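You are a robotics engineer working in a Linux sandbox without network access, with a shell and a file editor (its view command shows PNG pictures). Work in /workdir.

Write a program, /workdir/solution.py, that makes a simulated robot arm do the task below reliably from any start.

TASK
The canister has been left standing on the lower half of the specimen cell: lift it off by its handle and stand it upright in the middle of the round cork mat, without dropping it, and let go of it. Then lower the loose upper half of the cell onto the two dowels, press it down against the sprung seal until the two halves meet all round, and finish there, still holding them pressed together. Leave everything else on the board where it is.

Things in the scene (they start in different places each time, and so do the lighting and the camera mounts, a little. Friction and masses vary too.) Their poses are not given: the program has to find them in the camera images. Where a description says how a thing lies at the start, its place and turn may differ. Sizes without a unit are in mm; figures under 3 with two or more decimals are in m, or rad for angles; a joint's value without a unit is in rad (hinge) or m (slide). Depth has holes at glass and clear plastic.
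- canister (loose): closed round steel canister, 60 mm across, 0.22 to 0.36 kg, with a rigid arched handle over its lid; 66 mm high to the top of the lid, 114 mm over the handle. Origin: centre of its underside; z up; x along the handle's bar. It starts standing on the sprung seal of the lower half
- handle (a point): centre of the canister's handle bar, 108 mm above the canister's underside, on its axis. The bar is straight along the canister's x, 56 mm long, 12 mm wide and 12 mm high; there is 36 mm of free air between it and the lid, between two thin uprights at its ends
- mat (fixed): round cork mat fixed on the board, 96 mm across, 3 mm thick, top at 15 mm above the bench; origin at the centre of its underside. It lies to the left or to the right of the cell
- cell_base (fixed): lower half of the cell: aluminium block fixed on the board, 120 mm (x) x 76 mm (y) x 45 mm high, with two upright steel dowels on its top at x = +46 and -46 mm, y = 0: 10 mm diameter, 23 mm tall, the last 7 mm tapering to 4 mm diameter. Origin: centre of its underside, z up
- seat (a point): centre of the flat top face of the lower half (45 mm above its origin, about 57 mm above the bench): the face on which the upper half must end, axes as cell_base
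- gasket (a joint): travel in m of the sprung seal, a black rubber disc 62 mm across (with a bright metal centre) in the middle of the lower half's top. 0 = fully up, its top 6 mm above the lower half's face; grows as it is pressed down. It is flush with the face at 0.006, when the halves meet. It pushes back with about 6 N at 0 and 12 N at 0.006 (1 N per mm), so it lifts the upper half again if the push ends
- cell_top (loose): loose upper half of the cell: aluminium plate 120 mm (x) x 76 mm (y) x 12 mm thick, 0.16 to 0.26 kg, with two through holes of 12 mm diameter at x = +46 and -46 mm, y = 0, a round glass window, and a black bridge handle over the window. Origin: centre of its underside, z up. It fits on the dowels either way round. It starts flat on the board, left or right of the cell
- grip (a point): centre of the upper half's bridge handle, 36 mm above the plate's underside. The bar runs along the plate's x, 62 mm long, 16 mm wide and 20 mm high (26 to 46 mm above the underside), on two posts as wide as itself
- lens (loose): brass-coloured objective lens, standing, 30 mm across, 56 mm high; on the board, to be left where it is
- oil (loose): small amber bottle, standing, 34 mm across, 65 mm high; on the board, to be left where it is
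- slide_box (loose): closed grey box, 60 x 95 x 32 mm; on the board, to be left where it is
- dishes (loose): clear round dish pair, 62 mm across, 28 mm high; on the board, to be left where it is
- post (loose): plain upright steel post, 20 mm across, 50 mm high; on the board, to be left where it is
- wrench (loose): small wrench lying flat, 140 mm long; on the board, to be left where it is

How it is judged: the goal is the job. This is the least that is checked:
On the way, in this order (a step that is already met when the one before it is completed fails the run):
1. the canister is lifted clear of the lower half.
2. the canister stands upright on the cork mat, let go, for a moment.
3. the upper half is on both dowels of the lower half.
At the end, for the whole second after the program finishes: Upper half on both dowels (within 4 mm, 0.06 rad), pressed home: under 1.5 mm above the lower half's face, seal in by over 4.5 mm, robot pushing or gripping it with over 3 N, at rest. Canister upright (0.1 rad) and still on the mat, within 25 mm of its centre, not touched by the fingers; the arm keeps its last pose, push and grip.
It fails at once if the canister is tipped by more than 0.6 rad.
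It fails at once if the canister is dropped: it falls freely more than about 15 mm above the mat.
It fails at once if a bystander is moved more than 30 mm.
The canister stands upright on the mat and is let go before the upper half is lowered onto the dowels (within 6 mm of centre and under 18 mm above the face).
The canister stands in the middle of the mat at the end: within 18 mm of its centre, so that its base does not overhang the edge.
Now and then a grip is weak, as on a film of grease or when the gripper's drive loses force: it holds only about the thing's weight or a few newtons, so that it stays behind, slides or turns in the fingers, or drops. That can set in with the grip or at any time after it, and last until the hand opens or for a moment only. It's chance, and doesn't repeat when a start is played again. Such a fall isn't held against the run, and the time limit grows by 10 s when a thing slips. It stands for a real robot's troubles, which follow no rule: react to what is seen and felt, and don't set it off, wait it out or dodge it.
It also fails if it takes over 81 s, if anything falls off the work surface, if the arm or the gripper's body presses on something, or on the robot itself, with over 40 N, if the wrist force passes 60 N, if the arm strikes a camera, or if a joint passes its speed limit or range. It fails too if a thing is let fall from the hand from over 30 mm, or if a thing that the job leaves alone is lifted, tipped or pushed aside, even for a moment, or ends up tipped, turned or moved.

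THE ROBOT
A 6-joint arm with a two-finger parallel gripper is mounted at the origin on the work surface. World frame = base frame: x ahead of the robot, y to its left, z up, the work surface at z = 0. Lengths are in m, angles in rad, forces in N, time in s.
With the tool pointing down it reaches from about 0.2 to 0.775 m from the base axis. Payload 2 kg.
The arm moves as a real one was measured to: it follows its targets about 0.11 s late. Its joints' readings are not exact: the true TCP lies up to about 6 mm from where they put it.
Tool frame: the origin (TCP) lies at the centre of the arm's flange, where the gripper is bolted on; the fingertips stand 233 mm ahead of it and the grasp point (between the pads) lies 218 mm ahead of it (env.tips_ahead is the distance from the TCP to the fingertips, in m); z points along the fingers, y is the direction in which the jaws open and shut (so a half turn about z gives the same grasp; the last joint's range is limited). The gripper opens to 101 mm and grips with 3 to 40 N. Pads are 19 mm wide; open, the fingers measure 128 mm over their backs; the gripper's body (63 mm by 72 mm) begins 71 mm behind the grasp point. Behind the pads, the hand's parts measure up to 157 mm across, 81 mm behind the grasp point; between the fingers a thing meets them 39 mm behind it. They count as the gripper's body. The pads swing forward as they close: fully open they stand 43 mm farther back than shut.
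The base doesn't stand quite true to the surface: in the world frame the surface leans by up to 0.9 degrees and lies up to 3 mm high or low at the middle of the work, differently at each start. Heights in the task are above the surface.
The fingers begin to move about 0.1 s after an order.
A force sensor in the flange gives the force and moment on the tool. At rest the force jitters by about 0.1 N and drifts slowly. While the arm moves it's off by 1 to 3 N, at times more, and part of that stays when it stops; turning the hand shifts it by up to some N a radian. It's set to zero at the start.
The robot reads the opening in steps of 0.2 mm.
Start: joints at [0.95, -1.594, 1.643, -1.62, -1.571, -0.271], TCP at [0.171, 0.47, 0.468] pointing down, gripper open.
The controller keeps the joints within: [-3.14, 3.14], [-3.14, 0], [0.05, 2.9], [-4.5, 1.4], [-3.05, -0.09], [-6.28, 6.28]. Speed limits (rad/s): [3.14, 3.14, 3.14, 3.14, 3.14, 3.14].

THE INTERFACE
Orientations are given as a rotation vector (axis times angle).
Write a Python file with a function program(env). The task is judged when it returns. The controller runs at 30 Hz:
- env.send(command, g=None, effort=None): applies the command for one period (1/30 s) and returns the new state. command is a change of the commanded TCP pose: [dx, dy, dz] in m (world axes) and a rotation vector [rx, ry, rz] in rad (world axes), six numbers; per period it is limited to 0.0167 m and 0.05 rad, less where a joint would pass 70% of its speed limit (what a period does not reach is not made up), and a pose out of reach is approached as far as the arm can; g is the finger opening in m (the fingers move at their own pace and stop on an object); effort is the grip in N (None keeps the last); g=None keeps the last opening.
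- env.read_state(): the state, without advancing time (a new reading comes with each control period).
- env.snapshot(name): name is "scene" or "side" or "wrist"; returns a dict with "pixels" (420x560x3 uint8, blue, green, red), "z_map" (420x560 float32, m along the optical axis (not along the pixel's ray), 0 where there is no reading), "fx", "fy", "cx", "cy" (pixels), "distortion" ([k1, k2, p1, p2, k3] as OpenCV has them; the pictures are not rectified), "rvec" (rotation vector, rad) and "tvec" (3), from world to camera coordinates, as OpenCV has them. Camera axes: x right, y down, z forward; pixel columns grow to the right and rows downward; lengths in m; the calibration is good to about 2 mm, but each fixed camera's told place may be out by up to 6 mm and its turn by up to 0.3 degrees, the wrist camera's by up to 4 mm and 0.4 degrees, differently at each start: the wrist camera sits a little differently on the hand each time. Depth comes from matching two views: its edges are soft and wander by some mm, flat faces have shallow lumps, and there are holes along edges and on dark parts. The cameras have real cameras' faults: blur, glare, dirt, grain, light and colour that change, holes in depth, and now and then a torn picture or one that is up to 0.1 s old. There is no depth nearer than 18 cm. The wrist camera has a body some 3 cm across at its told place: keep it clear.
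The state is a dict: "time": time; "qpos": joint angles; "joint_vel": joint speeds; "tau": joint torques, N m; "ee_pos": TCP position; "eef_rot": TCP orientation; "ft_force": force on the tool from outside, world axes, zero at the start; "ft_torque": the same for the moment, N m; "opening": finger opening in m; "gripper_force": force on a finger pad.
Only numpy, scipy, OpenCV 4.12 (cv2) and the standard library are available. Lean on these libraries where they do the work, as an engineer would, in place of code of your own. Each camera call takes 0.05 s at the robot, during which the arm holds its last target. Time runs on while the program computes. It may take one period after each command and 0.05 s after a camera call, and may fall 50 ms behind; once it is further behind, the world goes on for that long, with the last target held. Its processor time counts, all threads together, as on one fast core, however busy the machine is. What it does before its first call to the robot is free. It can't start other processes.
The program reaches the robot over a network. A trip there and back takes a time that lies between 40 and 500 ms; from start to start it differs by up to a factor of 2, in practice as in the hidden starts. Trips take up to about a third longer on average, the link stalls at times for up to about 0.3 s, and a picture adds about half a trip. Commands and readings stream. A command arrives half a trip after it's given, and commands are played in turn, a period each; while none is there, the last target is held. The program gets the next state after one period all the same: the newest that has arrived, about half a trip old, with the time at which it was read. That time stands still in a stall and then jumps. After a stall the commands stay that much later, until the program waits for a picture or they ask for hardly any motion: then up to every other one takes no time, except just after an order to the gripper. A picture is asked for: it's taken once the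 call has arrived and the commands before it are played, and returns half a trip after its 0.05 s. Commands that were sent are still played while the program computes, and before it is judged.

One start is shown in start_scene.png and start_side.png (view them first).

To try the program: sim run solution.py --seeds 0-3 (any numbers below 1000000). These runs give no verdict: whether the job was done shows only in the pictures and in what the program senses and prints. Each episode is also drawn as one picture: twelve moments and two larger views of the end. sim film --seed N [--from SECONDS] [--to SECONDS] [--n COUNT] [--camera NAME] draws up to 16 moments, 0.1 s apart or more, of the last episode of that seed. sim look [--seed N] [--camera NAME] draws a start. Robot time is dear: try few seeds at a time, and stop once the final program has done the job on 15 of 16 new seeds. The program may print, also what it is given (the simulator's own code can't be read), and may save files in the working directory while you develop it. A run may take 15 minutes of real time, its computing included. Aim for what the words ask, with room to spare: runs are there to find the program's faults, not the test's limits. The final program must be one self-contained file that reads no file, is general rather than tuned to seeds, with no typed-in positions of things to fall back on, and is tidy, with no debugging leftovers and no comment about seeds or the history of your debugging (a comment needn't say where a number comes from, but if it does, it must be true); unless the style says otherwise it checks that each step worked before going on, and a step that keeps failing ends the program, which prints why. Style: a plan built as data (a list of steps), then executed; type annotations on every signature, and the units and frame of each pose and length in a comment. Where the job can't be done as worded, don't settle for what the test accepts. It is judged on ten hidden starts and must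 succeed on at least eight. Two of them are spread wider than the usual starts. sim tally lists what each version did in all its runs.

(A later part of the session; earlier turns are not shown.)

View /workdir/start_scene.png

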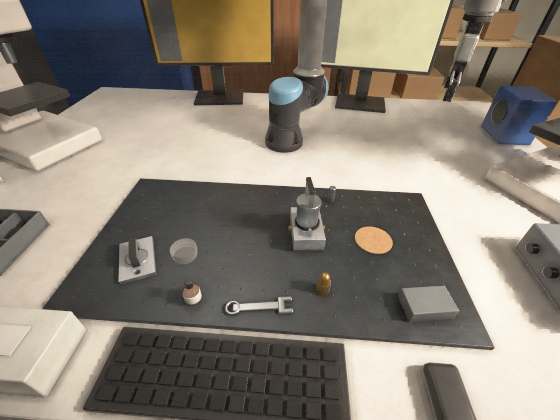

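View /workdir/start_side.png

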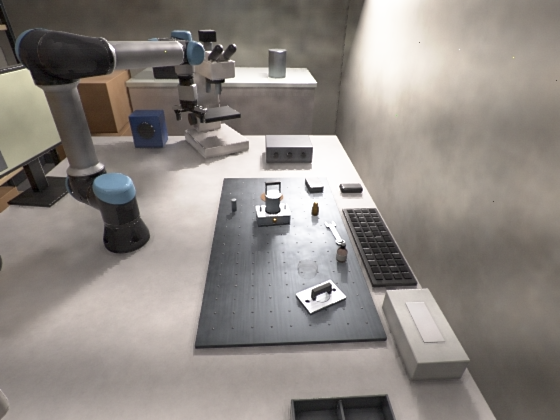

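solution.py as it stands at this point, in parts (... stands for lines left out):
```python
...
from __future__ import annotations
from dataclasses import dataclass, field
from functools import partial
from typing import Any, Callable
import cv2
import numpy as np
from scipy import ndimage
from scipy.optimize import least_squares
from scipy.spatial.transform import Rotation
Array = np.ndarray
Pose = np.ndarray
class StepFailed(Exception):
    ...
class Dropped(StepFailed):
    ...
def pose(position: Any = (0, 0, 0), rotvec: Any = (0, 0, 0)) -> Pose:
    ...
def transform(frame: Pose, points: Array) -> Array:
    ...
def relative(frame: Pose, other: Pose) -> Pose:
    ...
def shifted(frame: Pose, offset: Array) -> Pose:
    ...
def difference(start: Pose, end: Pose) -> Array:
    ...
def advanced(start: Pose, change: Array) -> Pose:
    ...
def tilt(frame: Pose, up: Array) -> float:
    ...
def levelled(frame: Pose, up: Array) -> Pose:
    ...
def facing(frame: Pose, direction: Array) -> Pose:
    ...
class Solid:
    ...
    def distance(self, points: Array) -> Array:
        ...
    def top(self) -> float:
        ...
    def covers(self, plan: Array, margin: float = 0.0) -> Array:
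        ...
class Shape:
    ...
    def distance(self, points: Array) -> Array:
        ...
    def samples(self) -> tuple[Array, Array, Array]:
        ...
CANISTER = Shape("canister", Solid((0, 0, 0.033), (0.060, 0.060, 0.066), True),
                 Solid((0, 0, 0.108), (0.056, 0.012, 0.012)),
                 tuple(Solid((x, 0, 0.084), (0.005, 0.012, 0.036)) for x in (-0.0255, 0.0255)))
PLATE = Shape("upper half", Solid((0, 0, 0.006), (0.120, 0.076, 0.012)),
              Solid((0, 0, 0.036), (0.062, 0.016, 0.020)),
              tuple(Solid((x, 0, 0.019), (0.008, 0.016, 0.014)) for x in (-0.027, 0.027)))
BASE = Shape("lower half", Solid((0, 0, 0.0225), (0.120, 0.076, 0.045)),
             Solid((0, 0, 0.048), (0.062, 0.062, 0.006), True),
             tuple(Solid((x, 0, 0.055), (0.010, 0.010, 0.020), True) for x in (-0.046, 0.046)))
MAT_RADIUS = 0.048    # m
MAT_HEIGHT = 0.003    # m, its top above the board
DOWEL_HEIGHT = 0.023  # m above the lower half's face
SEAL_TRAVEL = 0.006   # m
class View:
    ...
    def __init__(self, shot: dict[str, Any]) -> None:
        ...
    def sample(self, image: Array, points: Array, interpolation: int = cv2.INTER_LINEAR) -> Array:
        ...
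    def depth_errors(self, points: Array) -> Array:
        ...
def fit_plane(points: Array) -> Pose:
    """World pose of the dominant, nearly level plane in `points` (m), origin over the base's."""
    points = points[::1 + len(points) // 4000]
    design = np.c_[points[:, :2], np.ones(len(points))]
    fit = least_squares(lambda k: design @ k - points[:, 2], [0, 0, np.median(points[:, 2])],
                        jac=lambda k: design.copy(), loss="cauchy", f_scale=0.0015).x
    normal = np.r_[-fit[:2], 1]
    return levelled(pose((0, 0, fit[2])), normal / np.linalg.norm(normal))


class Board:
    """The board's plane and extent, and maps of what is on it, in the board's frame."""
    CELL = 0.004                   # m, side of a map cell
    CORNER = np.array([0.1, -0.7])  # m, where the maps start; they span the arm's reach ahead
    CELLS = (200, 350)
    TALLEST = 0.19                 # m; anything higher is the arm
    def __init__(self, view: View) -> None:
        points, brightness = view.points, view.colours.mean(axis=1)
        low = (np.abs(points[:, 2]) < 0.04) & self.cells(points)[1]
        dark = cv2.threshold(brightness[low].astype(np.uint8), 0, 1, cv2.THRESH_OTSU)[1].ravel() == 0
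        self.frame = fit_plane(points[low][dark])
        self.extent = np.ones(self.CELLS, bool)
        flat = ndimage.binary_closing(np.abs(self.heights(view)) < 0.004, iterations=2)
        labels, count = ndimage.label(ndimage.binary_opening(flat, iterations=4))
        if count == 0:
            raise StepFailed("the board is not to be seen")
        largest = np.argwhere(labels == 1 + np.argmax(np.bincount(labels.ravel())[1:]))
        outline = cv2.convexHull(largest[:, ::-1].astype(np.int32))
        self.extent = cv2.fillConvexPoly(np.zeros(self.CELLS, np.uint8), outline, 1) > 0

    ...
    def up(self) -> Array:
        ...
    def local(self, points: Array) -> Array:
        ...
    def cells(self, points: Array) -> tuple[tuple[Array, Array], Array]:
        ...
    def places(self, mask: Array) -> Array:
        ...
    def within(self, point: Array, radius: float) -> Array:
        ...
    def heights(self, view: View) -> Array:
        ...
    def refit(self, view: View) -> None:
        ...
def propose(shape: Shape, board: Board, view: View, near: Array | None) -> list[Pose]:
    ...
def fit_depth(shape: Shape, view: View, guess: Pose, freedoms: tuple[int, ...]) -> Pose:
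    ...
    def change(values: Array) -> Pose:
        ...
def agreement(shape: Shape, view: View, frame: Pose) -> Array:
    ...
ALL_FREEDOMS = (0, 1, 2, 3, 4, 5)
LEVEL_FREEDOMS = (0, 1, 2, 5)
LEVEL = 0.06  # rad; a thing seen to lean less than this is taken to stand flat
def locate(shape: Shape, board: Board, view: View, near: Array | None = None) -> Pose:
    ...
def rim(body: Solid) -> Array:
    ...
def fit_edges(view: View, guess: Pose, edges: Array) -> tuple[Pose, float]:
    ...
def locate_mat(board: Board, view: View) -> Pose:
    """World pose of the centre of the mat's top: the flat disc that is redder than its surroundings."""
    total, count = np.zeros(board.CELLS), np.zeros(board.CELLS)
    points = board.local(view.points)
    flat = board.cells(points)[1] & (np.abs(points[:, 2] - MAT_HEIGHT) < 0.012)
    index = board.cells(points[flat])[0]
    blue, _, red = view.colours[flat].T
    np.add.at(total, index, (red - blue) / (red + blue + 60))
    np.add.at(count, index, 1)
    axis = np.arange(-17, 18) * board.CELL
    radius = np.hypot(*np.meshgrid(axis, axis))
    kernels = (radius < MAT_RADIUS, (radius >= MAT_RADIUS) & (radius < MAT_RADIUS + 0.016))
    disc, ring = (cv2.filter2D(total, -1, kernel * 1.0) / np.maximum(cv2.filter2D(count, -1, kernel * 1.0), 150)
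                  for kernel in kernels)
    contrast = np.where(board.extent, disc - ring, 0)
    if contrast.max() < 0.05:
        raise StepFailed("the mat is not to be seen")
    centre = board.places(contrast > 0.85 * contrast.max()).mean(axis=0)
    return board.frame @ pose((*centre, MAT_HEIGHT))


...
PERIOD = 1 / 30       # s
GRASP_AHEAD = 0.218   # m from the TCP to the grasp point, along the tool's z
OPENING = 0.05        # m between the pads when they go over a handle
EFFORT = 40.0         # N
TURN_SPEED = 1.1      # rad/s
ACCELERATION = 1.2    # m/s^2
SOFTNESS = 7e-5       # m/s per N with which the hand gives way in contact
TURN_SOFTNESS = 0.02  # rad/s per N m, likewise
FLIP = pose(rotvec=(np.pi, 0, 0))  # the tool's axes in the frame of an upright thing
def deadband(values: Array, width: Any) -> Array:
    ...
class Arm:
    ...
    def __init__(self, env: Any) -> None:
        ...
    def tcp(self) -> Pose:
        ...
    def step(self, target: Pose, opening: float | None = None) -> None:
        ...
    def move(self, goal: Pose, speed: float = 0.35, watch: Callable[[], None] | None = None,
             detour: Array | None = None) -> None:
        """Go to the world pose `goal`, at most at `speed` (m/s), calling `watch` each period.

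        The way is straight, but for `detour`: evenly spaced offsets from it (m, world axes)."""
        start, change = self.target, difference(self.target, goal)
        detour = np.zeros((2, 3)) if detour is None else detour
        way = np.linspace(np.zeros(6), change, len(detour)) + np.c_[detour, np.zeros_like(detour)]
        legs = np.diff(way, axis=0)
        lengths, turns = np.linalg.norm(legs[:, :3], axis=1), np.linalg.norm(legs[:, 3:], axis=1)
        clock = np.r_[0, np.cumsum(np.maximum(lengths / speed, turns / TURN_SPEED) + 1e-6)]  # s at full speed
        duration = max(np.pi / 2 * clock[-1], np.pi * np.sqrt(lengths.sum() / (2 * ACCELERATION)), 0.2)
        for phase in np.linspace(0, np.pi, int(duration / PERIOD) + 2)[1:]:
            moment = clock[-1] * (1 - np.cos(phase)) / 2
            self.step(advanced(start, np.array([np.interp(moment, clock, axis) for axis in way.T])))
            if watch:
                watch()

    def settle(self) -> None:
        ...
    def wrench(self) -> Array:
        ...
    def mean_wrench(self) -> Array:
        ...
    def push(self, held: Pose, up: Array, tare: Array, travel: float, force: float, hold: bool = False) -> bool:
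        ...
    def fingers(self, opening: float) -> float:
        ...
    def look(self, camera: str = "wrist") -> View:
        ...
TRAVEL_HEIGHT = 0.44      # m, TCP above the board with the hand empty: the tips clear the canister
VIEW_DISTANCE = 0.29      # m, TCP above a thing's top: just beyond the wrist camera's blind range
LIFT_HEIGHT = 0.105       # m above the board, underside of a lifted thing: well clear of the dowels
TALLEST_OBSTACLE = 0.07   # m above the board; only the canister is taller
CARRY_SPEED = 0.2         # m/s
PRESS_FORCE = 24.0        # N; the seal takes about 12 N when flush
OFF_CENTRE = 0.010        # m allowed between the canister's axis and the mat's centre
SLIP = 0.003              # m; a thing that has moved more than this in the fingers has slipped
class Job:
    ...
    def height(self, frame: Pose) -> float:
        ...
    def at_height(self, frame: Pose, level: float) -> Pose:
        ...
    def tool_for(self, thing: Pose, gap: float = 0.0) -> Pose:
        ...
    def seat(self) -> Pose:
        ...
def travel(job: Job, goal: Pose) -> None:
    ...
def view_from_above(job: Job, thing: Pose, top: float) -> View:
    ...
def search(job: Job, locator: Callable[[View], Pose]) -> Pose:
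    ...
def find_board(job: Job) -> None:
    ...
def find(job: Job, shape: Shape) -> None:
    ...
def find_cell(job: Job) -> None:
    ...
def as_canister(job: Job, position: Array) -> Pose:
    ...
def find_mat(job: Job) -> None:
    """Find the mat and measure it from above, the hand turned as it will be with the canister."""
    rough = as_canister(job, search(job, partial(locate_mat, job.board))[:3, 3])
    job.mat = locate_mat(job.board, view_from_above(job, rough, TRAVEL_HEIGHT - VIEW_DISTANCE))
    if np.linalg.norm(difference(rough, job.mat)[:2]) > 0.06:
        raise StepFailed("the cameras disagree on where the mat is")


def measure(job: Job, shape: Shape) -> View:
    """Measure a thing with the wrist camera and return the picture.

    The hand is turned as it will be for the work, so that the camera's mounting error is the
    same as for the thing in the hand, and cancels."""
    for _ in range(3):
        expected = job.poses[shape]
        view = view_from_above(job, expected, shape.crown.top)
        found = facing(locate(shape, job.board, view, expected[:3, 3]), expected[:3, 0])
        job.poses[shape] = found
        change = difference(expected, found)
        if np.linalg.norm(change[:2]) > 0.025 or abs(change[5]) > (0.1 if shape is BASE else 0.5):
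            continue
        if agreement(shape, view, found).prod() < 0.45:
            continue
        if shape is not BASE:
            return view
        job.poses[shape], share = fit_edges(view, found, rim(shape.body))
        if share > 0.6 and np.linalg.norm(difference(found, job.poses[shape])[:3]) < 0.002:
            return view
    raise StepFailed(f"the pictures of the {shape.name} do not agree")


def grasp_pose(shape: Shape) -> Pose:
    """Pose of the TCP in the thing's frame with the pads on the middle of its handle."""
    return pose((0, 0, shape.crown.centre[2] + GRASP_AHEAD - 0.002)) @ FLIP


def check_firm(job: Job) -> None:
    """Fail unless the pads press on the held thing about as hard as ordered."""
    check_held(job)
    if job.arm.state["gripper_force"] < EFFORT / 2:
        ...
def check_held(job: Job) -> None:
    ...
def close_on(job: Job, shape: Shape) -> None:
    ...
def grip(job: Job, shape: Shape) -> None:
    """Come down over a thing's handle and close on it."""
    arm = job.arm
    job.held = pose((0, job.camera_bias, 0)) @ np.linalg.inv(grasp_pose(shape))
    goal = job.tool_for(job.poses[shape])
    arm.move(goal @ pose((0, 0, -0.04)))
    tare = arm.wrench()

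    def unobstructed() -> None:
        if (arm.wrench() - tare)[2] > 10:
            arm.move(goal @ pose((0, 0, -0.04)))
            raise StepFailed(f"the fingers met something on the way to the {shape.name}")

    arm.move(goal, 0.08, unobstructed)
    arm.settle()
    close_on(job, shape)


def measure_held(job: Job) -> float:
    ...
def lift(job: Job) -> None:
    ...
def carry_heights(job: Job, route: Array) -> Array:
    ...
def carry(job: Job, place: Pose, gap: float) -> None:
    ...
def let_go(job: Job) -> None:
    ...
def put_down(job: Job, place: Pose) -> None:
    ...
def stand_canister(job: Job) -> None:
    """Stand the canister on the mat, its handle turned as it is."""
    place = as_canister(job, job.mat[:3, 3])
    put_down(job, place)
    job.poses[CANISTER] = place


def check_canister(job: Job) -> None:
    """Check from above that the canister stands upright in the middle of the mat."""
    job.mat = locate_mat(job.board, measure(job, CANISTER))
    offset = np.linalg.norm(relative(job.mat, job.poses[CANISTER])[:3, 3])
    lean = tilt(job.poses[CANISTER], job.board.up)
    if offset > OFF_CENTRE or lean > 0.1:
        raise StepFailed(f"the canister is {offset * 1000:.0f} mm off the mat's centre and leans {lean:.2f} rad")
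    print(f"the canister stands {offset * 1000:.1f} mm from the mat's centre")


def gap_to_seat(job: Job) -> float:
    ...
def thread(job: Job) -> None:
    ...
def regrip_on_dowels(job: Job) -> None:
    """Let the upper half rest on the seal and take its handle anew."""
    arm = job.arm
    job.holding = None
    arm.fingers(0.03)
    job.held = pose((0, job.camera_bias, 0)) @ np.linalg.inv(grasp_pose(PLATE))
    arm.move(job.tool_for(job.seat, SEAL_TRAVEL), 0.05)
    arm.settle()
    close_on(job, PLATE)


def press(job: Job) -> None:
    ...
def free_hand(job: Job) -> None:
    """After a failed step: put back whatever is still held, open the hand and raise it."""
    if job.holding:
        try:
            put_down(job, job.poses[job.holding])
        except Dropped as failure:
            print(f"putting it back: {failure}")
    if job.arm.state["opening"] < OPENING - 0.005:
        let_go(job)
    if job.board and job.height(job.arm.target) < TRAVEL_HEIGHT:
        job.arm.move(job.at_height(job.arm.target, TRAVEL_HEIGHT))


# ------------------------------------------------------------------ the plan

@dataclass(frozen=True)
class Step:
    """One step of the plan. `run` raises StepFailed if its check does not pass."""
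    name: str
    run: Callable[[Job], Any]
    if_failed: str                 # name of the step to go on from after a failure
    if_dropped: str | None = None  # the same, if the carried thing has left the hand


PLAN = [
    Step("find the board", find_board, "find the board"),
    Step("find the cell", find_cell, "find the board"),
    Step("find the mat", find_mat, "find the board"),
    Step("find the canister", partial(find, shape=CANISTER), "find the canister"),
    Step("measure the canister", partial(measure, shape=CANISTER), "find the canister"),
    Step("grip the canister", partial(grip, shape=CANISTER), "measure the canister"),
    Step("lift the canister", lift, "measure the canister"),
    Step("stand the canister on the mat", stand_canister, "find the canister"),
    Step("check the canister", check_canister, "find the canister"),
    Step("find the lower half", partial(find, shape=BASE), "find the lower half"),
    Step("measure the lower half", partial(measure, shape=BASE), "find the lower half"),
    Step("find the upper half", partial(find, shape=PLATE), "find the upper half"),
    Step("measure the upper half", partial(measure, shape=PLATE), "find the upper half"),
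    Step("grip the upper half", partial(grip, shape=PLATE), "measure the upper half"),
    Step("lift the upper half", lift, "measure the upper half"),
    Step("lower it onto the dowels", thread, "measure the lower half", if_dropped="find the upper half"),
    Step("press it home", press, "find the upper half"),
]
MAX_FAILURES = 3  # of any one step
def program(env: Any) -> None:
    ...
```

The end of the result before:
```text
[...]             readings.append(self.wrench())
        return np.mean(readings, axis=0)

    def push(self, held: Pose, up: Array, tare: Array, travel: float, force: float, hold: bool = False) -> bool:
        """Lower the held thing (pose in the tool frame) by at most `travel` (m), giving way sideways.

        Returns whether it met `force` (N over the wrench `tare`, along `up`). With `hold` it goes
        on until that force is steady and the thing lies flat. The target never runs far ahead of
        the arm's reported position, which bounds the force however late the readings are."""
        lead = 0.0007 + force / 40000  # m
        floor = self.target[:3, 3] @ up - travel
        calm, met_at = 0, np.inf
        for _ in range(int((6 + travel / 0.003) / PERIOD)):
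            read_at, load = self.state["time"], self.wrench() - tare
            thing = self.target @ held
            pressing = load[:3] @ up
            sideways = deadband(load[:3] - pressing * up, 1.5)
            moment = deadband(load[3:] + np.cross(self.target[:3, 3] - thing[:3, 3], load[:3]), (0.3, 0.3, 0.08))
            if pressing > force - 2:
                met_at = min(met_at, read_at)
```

```bash
cd /workdir; python3 - <<'E'
s=open('solution.py').read()
def rep(a,b):
    global s
    assert s.count(a)==1,(s.count(a),a)
    s=s.replace(a,b)
def between(a,b,new):
    global s
    i=s.index(a); j=s.index(b,i); s=s[:i]+new+s[j:]
between("    rough = as_canister(","\n\ndef measure(",'''    job.mat = search(job, partial(locate_mat, job.board))
    for _ in range(2):
        expected = as_canister(job, job.mat[:3, 3])
        job.mat = locate_mat(job.board, view_from_above(job, expected, TRAVEL_HEIGHT - VIEW_DISTANCE))
        if np.linalg.norm(difference(expected, job.mat)[:2]) < 0.04:
            return
    raise StepFailed("the pictures of the mat do not agree")
''')
rep('''    CELL = 0.004                   # m, side of a map cell
''','''    CELL = 0.004                    # m, side of a map cell
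''')
rep("    TALLEST = 0.19                 #","    TALLEST = 0.19                  #")
rep("        self.frame = fit_plane(points[low][dark])\n        self.extent = np.ones(self.CELLS, bool)\n","        self.frame = fit_plane(points[low][dark])  # world pose of the board's frame\n")
rep("origin over the base's.","its origin above the robot's.")
rep('''def grasp_pose(shape: Shape) -> Pose:
    """Pose of the TCP in the thing's frame with the pads on the middle of its handle."""
    return pose((0, 0, shape.crown.centre[2] + GRASP_AHEAD - 0.002)) @ FLIP
''','''def in_hand(job: Job, shape: Shape) -> Pose:
    """Pose of a thing in the tool frame, as the wrist camera sees it, with the pads on its handle's middle."""
    return pose((0, job.camera_bias, shape.crown.centre[2] + GRASP_AHEAD - 0.002)) @ FLIP
''')
rep("pose((0, job.camera_bias, 0)) @ np.linalg.inv(grasp_pose(shape))","in_hand(job, shape)")
rep("pose((0, job.camera_bias, 0)) @ np.linalg.inv(grasp_pose(PLATE))","in_hand(job, PLATE)")
rep("            moment = clock[-1] * (1 - np.cos(phase)) / 2\n","            progress = clock[-1] * (1 - np.cos(phase)) / 2\n")
rep("np.interp(moment, clock","np.interp(progress, clock")
open('solution.py','w').write(s)
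E
cat > replay2.py <<'E'
import re,sys,pickle,glob
src=open('solution.py').read().replace("    if contrast.max() < 0.05:","    global C; C=contrast.max()\n    if contrast.max() < 0.05:")
open('/tmp/sx.py','w').write(src); sys.path.insert(0,'/tmp')
import sx; from sx import *
np.set_printoptions(precision=2,suppress=True,linewidth=200)
for f in sorted(glob.glob('data/r22*.pkl')):
    sh,l=pickle.load(open(f,'rb')); b=Board(View(sh[0][2])); o=[]
    for n,c,w,st in sh[1:]:
        v=View(w)
        if 'find_mat' in c or 'check_canister' in c: b.refit(v); locate_mat(b,v); o.append('mat%.2f'%sx.C)
        if 'measure' in c and st['time']<12 or 'check_canister' in c:
            b.refit(v); T=locate(CANISTER,b,v); o.append('tilt%.3f'%tilt(fit_depth(CANISTER,v,propose(CANISTER,b,v,T[:3,3])[0],ALL_FREEDOMS),b.up)+' a%.2f'%agreement(CANISTER,v,T).prod())
        if 'lift' in c:
            s=CANISTER if st['opening']<0.013 else PLATE; tcp=pose(st['ee_pos'],st['eef_rot']); E=tcp@pose((0,0,s.crown.centre[2]+.216))@FLIP
            T=fit_depth(s,v,E,ALL_FREEDOMS); e=v.depth_errors(transform(T,s.samples()[1])); o.append('[%s t%.3f a%.2f n%.2f]'%(s.name[0],tilt(T,E[:3,2]),agreement(s,v,T)[1],np.mean(abs(e)<.006)))
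    print(*o)
E
python3 replay2.py
```

```text
mat0.19 mat0.19 tilt0.009 a0.98 [c t0.042 a1.00 n0.64] mat0.17 tilt0.011 a0.89 [u t0.009 a0.96 n0.44]
mat0.18 mat0.20 tilt0.002 a0.92 [c t0.039 a1.00 n0.55] mat0.17 tilt0.005 a0.96 [u t0.010 a0.96 n0.44]
mat0.17 mat0.17 tilt0.008 a0.80 [c t0.037 a1.00 n0.63] mat0.15 tilt0.011 a0.98 [u t0.009 a0.97 n0.49]
mat0.17 mat0.19 tilt0.008 a0.90 [c t0.038 a1.00 n0.54] mat0.17 tilt0.008 a0.87 [u t0.009 a1.00 n0.43]
mat0.17 mat0.18 tilt0.014 a1.00 [c t0.034 a1.00 n0.66]
mat0.18 mat0.18 tilt0.004 a0.80 [c t0.039 a1.00 n0.61]
mat0.20 mat0.21 tilt0.014 a0.92 [c t0.040 a1.00 n0.67] mat0.18 tilt0.010 a0.95 [u t0.009 a1.00 n0.49] [u t0.010 a0.97 n0.48]
mat0.15 mat0.19 tilt0.007 a0.95 [c t0.035 a0.98 n0.64] mat0.17 tilt0.011 a0.97 [u t0.007 a0.97 n0.48] [u t0.007 a0.96 n0.44]
mat0.17 mat0.18 tilt0.012 a1.00 [c t0.037 a1.00 n0.64]
mat0.19 mat0.18 tilt0.008 a0.96 [c t0.043 a1.00 n0.66] [c t0.040 a1.00 n0.66] mat0.16 tilt0.009 a0.90 [u t0.008 a0.96 n0.43]
mat0.20 mat0.19 tilt0.012 a0.99 [c t0.035 a1.00 n0.70] mat0.16 tilt0.008 a0.95 [u t0.010 a0.97 n0.49] [u t0.007 a0.97 n0.49]
mat0.19 mat0.20 tilt0.005 a1.00 [c t0.040 a1.00 n0.61] [c t0.039 a1.00 n0.64] mat0.18 tilt0.016 a1.00 [u t0.009 a0.96 n0.44] [u t0.009 a1.00 n0.46]
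mat0.20 mat0.21 tilt0.013 a1.00 [c t0.037 a1.00 n0.64] mat0.18 tilt0.011 a0.93 [u t0.008 a1.00 n0.46]
```

```bash
cd /workdir; sim run solution.py --seeds 100-107
```

```text
seed 100: ran (43.8 s, 2.19 s of it while the program computed)
  peaks (forces smoothed over 0.04 s; joint_speed as a share of its limit): {'wrist_N': 20.63, 'joint_speed': 0.41}
  printed:
    the canister stands 2.5 mm from the mat's centre
    pressed home with 23 N, gap seen -0.4 mm
    done after 42.4 s
seed 101: ran (43.43 s, 2.27 s of it while the program computed)
  peaks (forces smoothed over 0.04 s; joint_speed as a share of its limit): {'wrist_N': 20.61, 'joint_speed': 0.46}
  printed:
    the canister stands 1.6 mm from the mat's centre
    pressed home with 22 N, gap seen -0.2 mm
    done after 42.0 s
seed 102: ran (43.82 s, 2.32 s of it while the program computed)
  peaks (forces smoothed over 0.04 s; joint_speed as a share of its limit): {'wrist_N': 22.48, 'joint_speed': 0.33}
  printed:
    the canister stands 2.5 mm from the mat's centre
    pressed home with 22 N, gap seen -0.2 mm
    done after 42.4 s
seed 103: ran (44.34 s, 1.98 s of it while the program computed)
  peaks (forces smoothed over 0.04 s; joint_speed as a share of its limit): {'wrist_N': 25.53, 'joint_speed': 0.41}
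  printed:
    the canister stands 1.8 mm from the mat's centre
    pressed home with 23 N, gap seen -0.3 mm
    done after 42.9 s
seed 104: ran (48.71 s, 2.43 s of it while the program computed)
  peaks (forces smoothed over 0.04 s; joint_speed as a share of its limit): {'wrist_N': 20.37, 'joint_speed': 0.45}
  printed:
    the canister stands 3.4 mm from the mat's centre
    pressed home with 22 N, gap seen -0.2 mm
    done after 47.3 s
seed 105: ran (47.15 s, 2.03 s of it while the program computed)
  peaks (forces smoothed over 0.04 s; joint_speed as a share of its limit): {'wrist_N': 20.4, 'joint_speed': 0.45}
  printed:
    the canister stands 1.7 mm from the mat's centre
    pressed home with 22 N, gap seen -0.5 mm
    done after 45.7 s
seed 106: ran (46.04 s, 2.31 s of it while the program computed)
  peaks (forces smoothed over 0.04 s; joint_speed as a share of its limit): {'wrist_N': 25.23, 'joint_speed': 0.39}
  printed:
    the canister stands 1.2 mm from the mat's centre
    pressed home with 23 N, gap seen -0.2 mm
    done after 44.6 s
seed 107: ran (45.43 s, 2.16 s of it while the program computed)
  peaks (forces smoothed over 0.04 s; joint_speed as a share of its limit): {'wrist_N': 26.34, 'joint_speed': 0.26}
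  printed:
    the canister stands 3.6 mm from the mat's centre
    pressed home with 23 N, gap seen -0.4 mm
    done after 44.0 s
seed 100 drawn, picture: /workdir/pics/film_25_100.png
seed 101 drawn, picture: /workdir/pics/film_25_101.png
seed 102 drawn, picture: /workdir/pics/film_25_102.png
seed 103 drawn, picture: /workdir/pics/film_25_103.png
seed 104 drawn, picture: /workdir/pics/film_25_104.png
seed 105 drawn, picture: /workdir/pics/film_25_105.png
seed 106 drawn, picture: /workdir/pics/film_25_106.png
seed 107 drawn, picture: /workdir/pics/film_25_107.png
8 run
```

```bash
cd /workdir; sim run solution.py --seeds 108-115; cat > sheet.py <<'E'
import cv2,glob,sys,numpy as np
def sheet(seeds,out):
    t=[]
    for s in seeds:
        im=cv2.imread(sorted(glob.glob(f'pics/film_*_{s}.png'))[-1])
        a=cv2.resize(im[20+40:225,0:300],(480,264)); b=cv2.resize(im[450+60:675,900:1200],(480,264)); c=cv2.resize(im[675:1125,0:600],(352,264))
        r=np.hstack([a[:,30:450],b[:,30:450],c[:,46:306]]); cv2.putText(r,str(s),(5,20),0,0.7,(0,255,255),2); t.append(r)
    cv2.imwrite(out,np.hstack([np.vstack(t[:4]),np.vstack(t[4:])]))
sheet(range(100,108),'m.png'); sheet(range(108,116),'m2.png')
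E
python3 sheet.py
```

View /workdir/m.png

View /workdir/m2.png

```text
seed 108: ran (47.08 s, 2.06 s of it while the program computed)
  peaks (forces smoothed over 0.04 s; joint_speed as a share of its limit): {'wrist_N': 20.96, 'joint_speed': 0.53}
  printed:
    the canister stands 2.5 mm from the mat's centre
    pressed home with 22 N, gap seen -0.6 mm
    done after 45.7 s
seed 109: ran (47.08 s, 2.17 s of it while the program computed)
  peaks (forces smoothed over 0.04 s; joint_speed as a share of its limit): {'wrist_N': 28.81, 'joint_speed': 0.25}
  printed:
    the canister stands 1.7 mm from the mat's centre
    pressed home with 22 N, gap seen -0.4 mm
    done after 45.7 s
seed 110: ran (53.39 s, 2.83 s of it while the program computed)
  peaks (forces smoothed over 0.04 s; joint_speed as a share of its limit): {'wrist_N': 20.31, 'joint_speed': 0.2}
  printed:
    the canister stands 0.7 mm from the mat's centre
    29.1 s, lift the upper half: the grip on the upper half is weak
    putting it back: the upper half slipped out of the fingers
    pressed home with 22 N, gap seen -0.4 mm
    done after 52.0 s
seed 111: ran (38.38 s, 2.12 s of it while the program computed)
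  peaks (forces smoothed over 0.04 s; joint_speed as a share of its limit): {'wrist_N': 29.45, 'joint_speed': 0.29}
  printed:
    the canister stands 1.6 mm from the mat's centre
    pressed home with 22 N, gap seen -0.3 mm
    done after 37.0 s
seed 112: ran (46.88 s, 2.34 s of it while the program computed)
  peaks (forces smoothed over 0.04 s; joint_speed as a share of its limit): {'wrist_N': 29.85, 'joint_speed': 0.41}
  printed:
    the canister stands 2.4 mm from the mat's centre
    pressed home with 23 N, gap seen -0.4 mm
    done after 45.5 s
seed 113: ran (44.96 s, 2.15 s of it while the program computed)
  peaks (forces smoothed over 0.04 s; joint_speed as a share of its limit): {'wrist_N': 23.93, 'joint_speed': 0.36}
  printed:
    the canister stands 2.4 mm from the mat's centre
    pressed home with 22 N, gap seen -0.1 mm
    done after 43.5 s
seed 114: ran (45.68 s, 2.23 s of it while the program computed)
  peaks (forces smoothed over 0.04 s; joint_speed as a share of its limit): {'wrist_N': 23.46, 'joint_speed': 0.43}
  printed:
    the canister stands 1.6 mm from the mat's centre
    pressed home with 22 N, gap seen -0.4 mm
    done after 44.3 s
seed 115: ran (43.33 s, 2.12 s of it while the program computed)
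  peaks (forces smoothed over 0.04 s; joint_speed as a share of its limit): {'wrist_N': 22.11, 'joint_speed': 0.46}
  printed:
    the canister stands 2.7 mm from the mat's centre
    pressed home with 22 N, gap seen -0.6 mm
    done after 42.0 s
seed 108 drawn, picture: /workdir/pics/film_33_108.png
seed 109 drawn, picture: /workdir/pics/film_33_109.png
seed 110 drawn, picture: /workdir/pics/film_33_110.png
seed 111 drawn, picture: /workdir/pics/film_33_111.png
seed 112 drawn, picture: /workdir/pics/film_33_112.png
seed 113 drawn, picture: /workdir/pics/film_33_113.png
seed 114 drawn, picture: /workdir/pics/film_33_114.png
seed 115 drawn, picture: /workdir/pics/film_33_115.png
8 run
```

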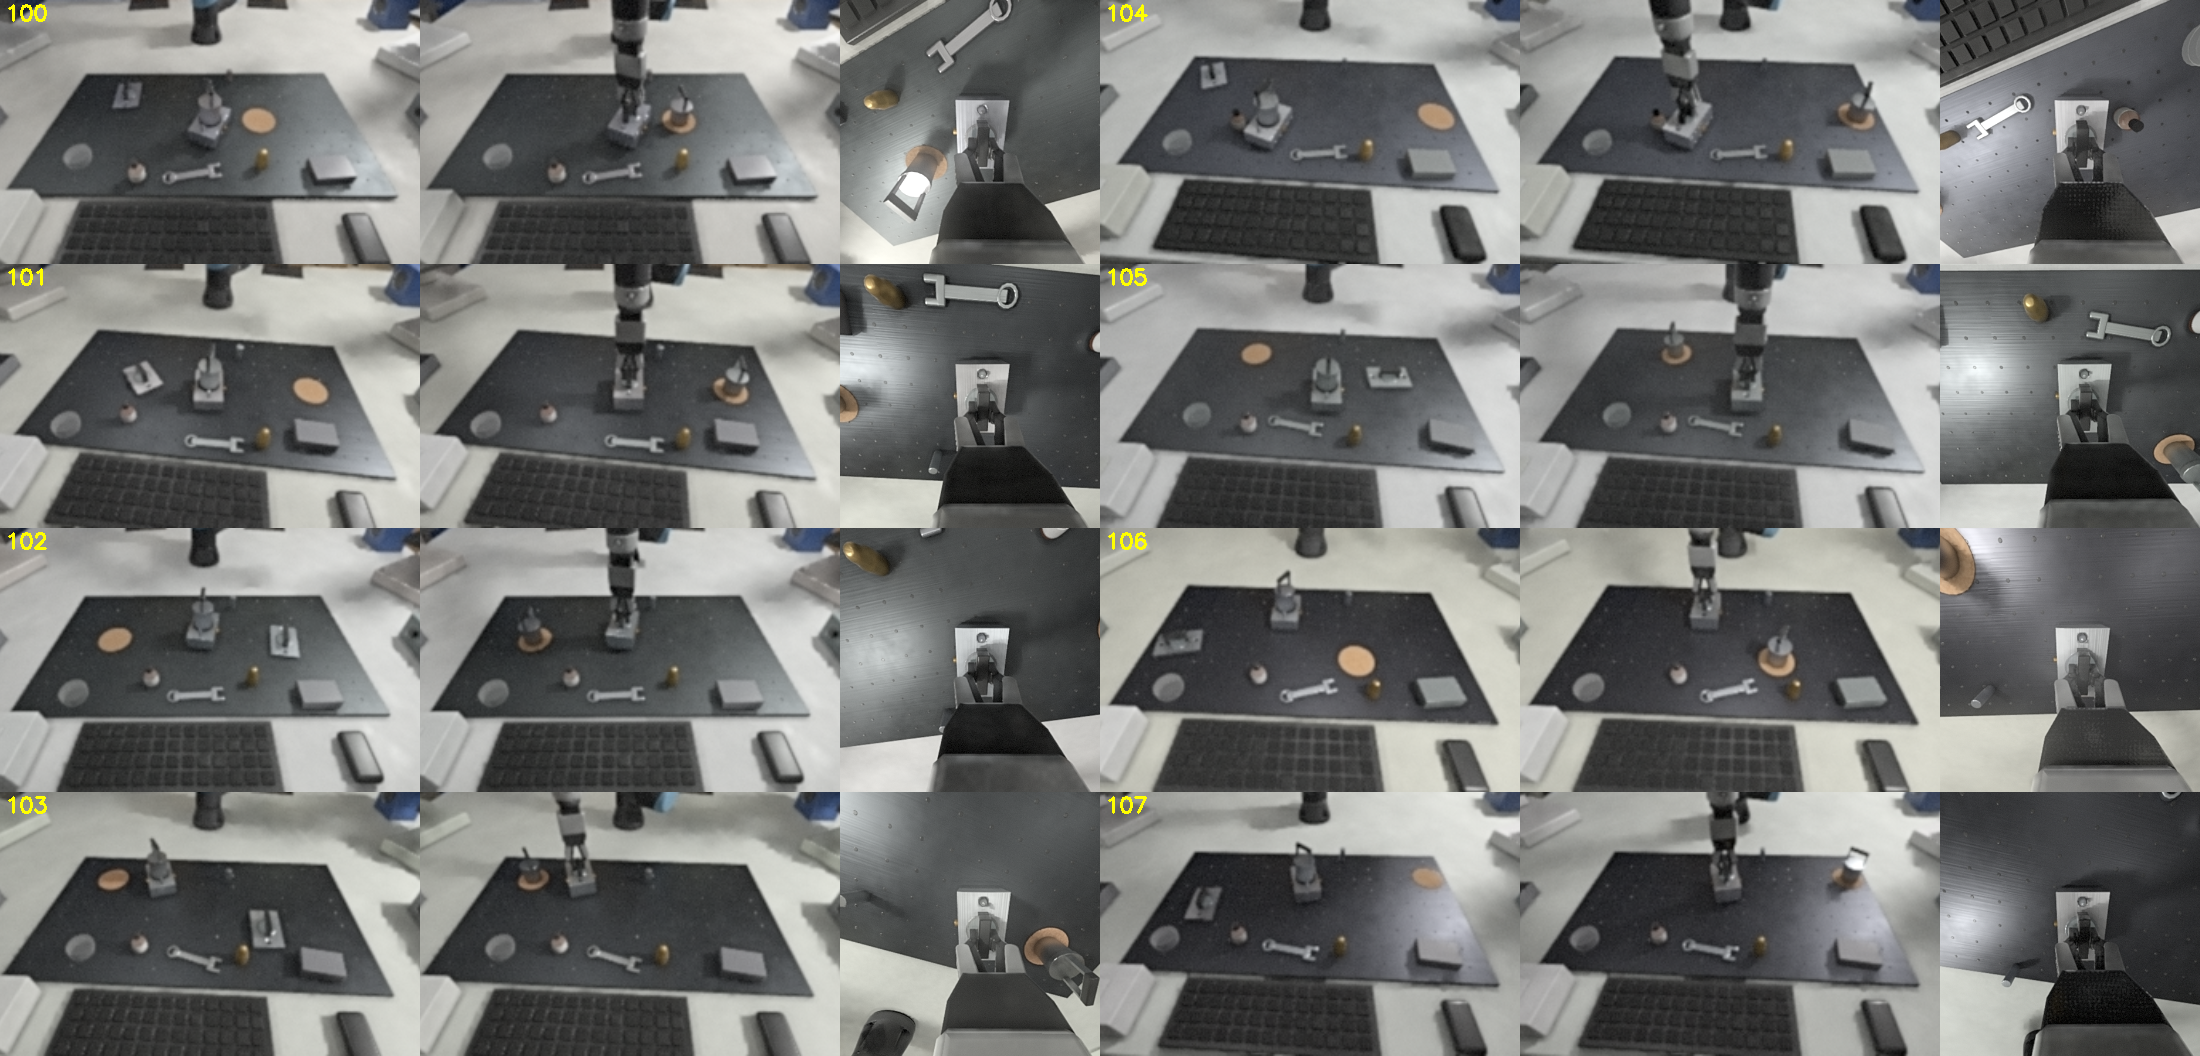

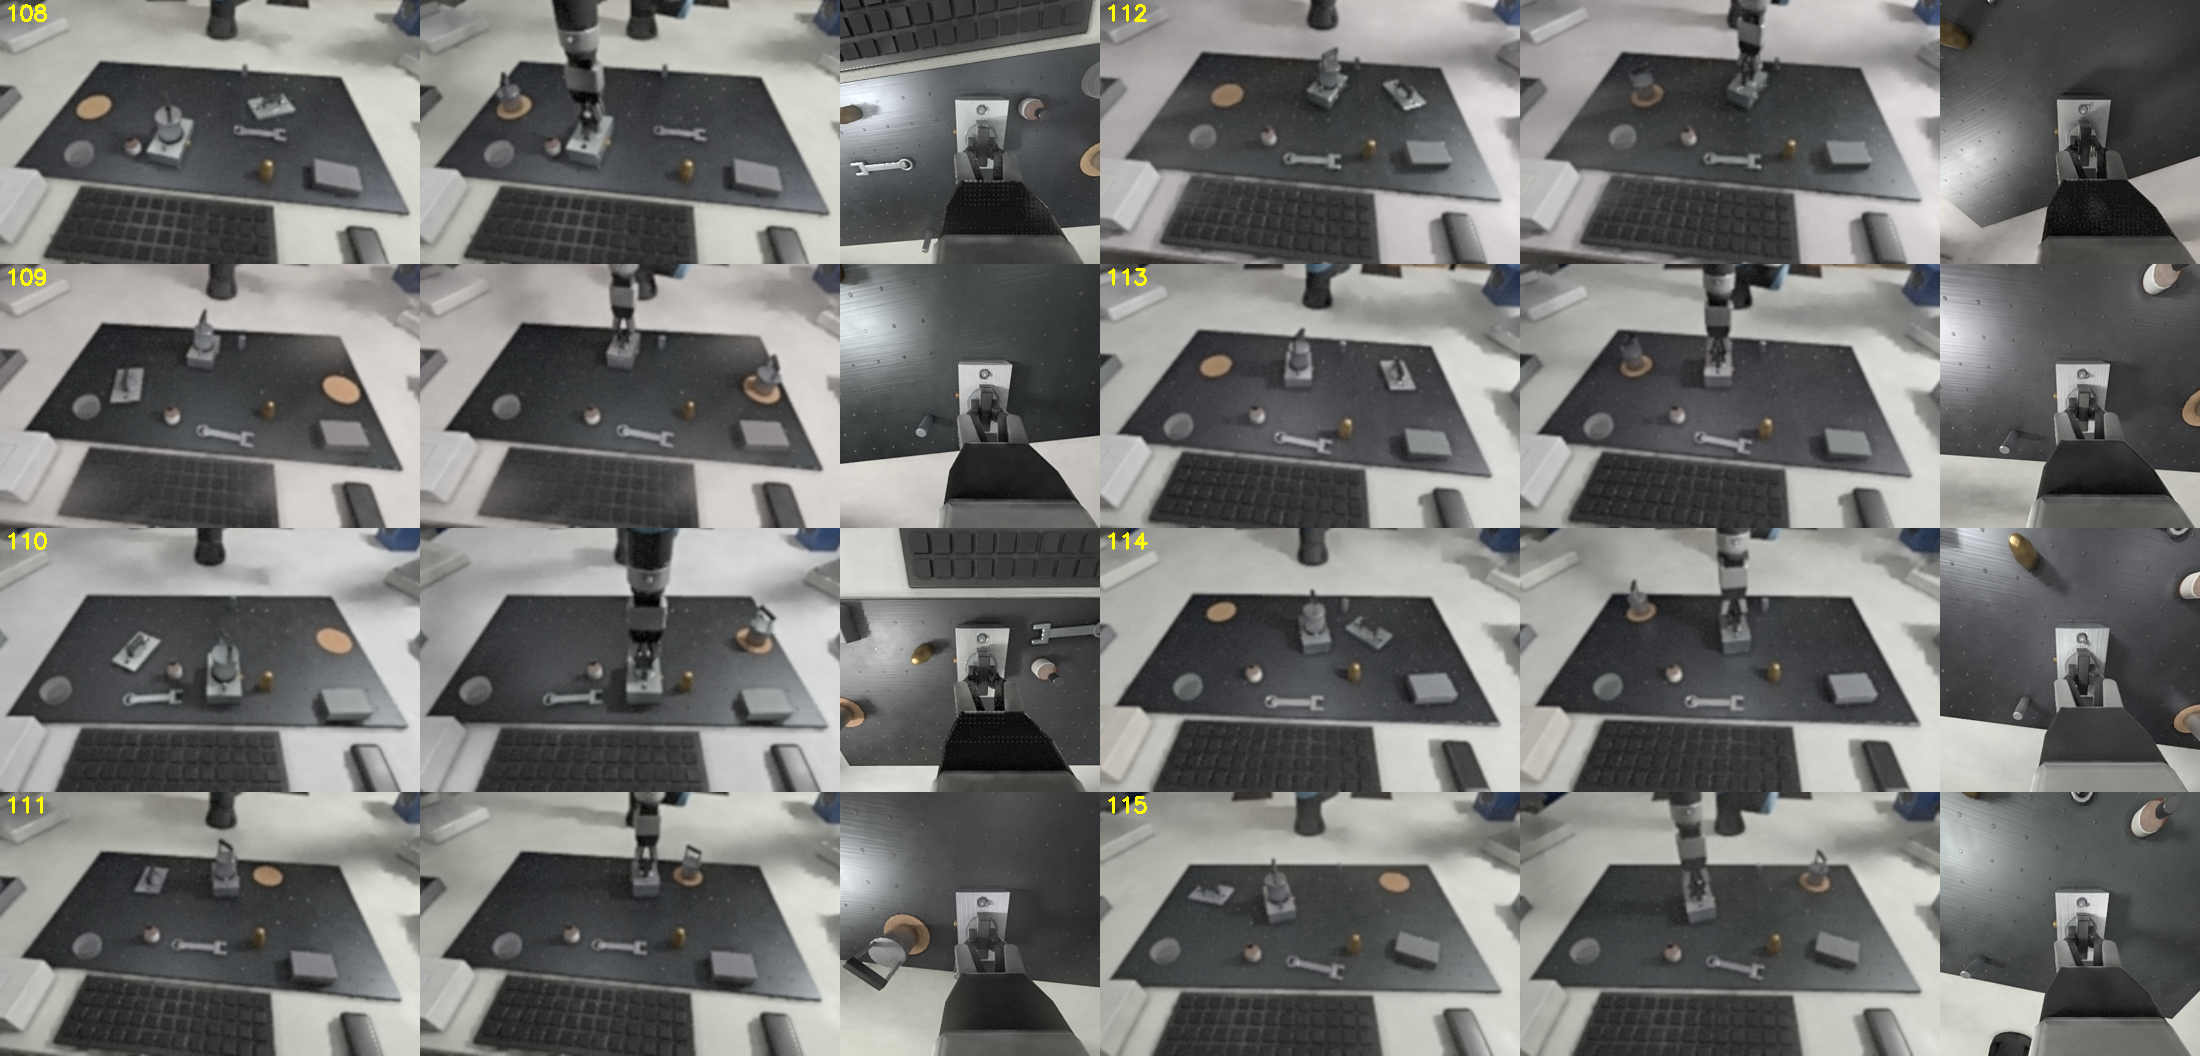

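```bash
cd /workdir; sim film --seed 110 --from 28.7 --to 30.2 --n 12 --camera side; sim tally; python3 - <<'E'
import ast,re
s=open('solution.py').read(); t=ast.parse(s)
for n in ast.walk(t):
    if isinstance(n,ast.FunctionDef) and (n.returns is None or any(a.annotation is None and a.arg!='self' for a in n.args.args)): print('unannotated',n.name)
names=[n.name for n in ast.walk(t) if isinstance(n,(ast.FunctionDef,ast.ClassDef))]+re.findall(r'^([A-Z_]+) =',s,re.M)
print('unused',[n for n in names if len(re.findall(r'\b'+n+r'\b',s))<2], re.findall(r'seed|open\(|pickle',s), len(s.splitlines()))
E
rm -f ia.py ib.py ic.py dev.py probe.py; ls pics | tail -3
```

```text
picture: /workdir/pics/part_2_110.png
version 1, probe.py: 1 runs, on seeds 1; peak wrist force 0 N, highest fall 0 mm, largest shift of a thing to be left alone 0 mm
version 2, probe.py: 1 runs, on seeds 1; peak wrist force 4 N, highest fall 0 mm, largest shift of a thing to be left alone 0 mm
version 3, dev.py: 2 runs, on seeds 1-2; peak wrist force 54 N, highest fall 0 mm, largest shift of a thing to be left alone 0 mm
version 4, dev.py: 4 runs, on seeds 3-6; peak wrist force 26 N, highest fall 0 mm, largest shift of a thing to be left alone 0 mm
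version 5, ia.py: 2 runs, on seeds 7-8; peak wrist force 5 N, highest fall 83 mm, largest shift of a thing to be left alone 0 mm
version 6, ib.py: 2 runs, on seeds 9-10; peak wrist force 21 N, highest fall 76 mm, largest shift of a thing to be left alone 0 mm
version 7, ia.py: 2 runs, on seeds 7-8; peak wrist force 21 N, highest fall 21 mm, largest shift of a thing to be left alone 0 mm
version 8, ia.py: 1 runs, on seeds 11; peak wrist force 28 N, highest fall 0 mm, largest shift of a thing to be left alone 0 mm
version 9, ib.py: 1 runs, on seeds 12; peak wrist force 28 N, highest fall 26 mm, largest shift of a thing to be left alone 0 mm
version 10, ic.py: 1 runs, on seeds 13; peak wrist force 7 N, highest fall 19 mm, largest shift of a thing to be left alone 20 mm
version 11, solution.py as it stands: 16 runs, on seeds 100-115; peak wrist force 30 N, highest fall 0 mm, largest shift of a thing to be left alone 0 mm
unused [] [] 932
part_0_7.png
part_1_8.png
part_2_110.png
```

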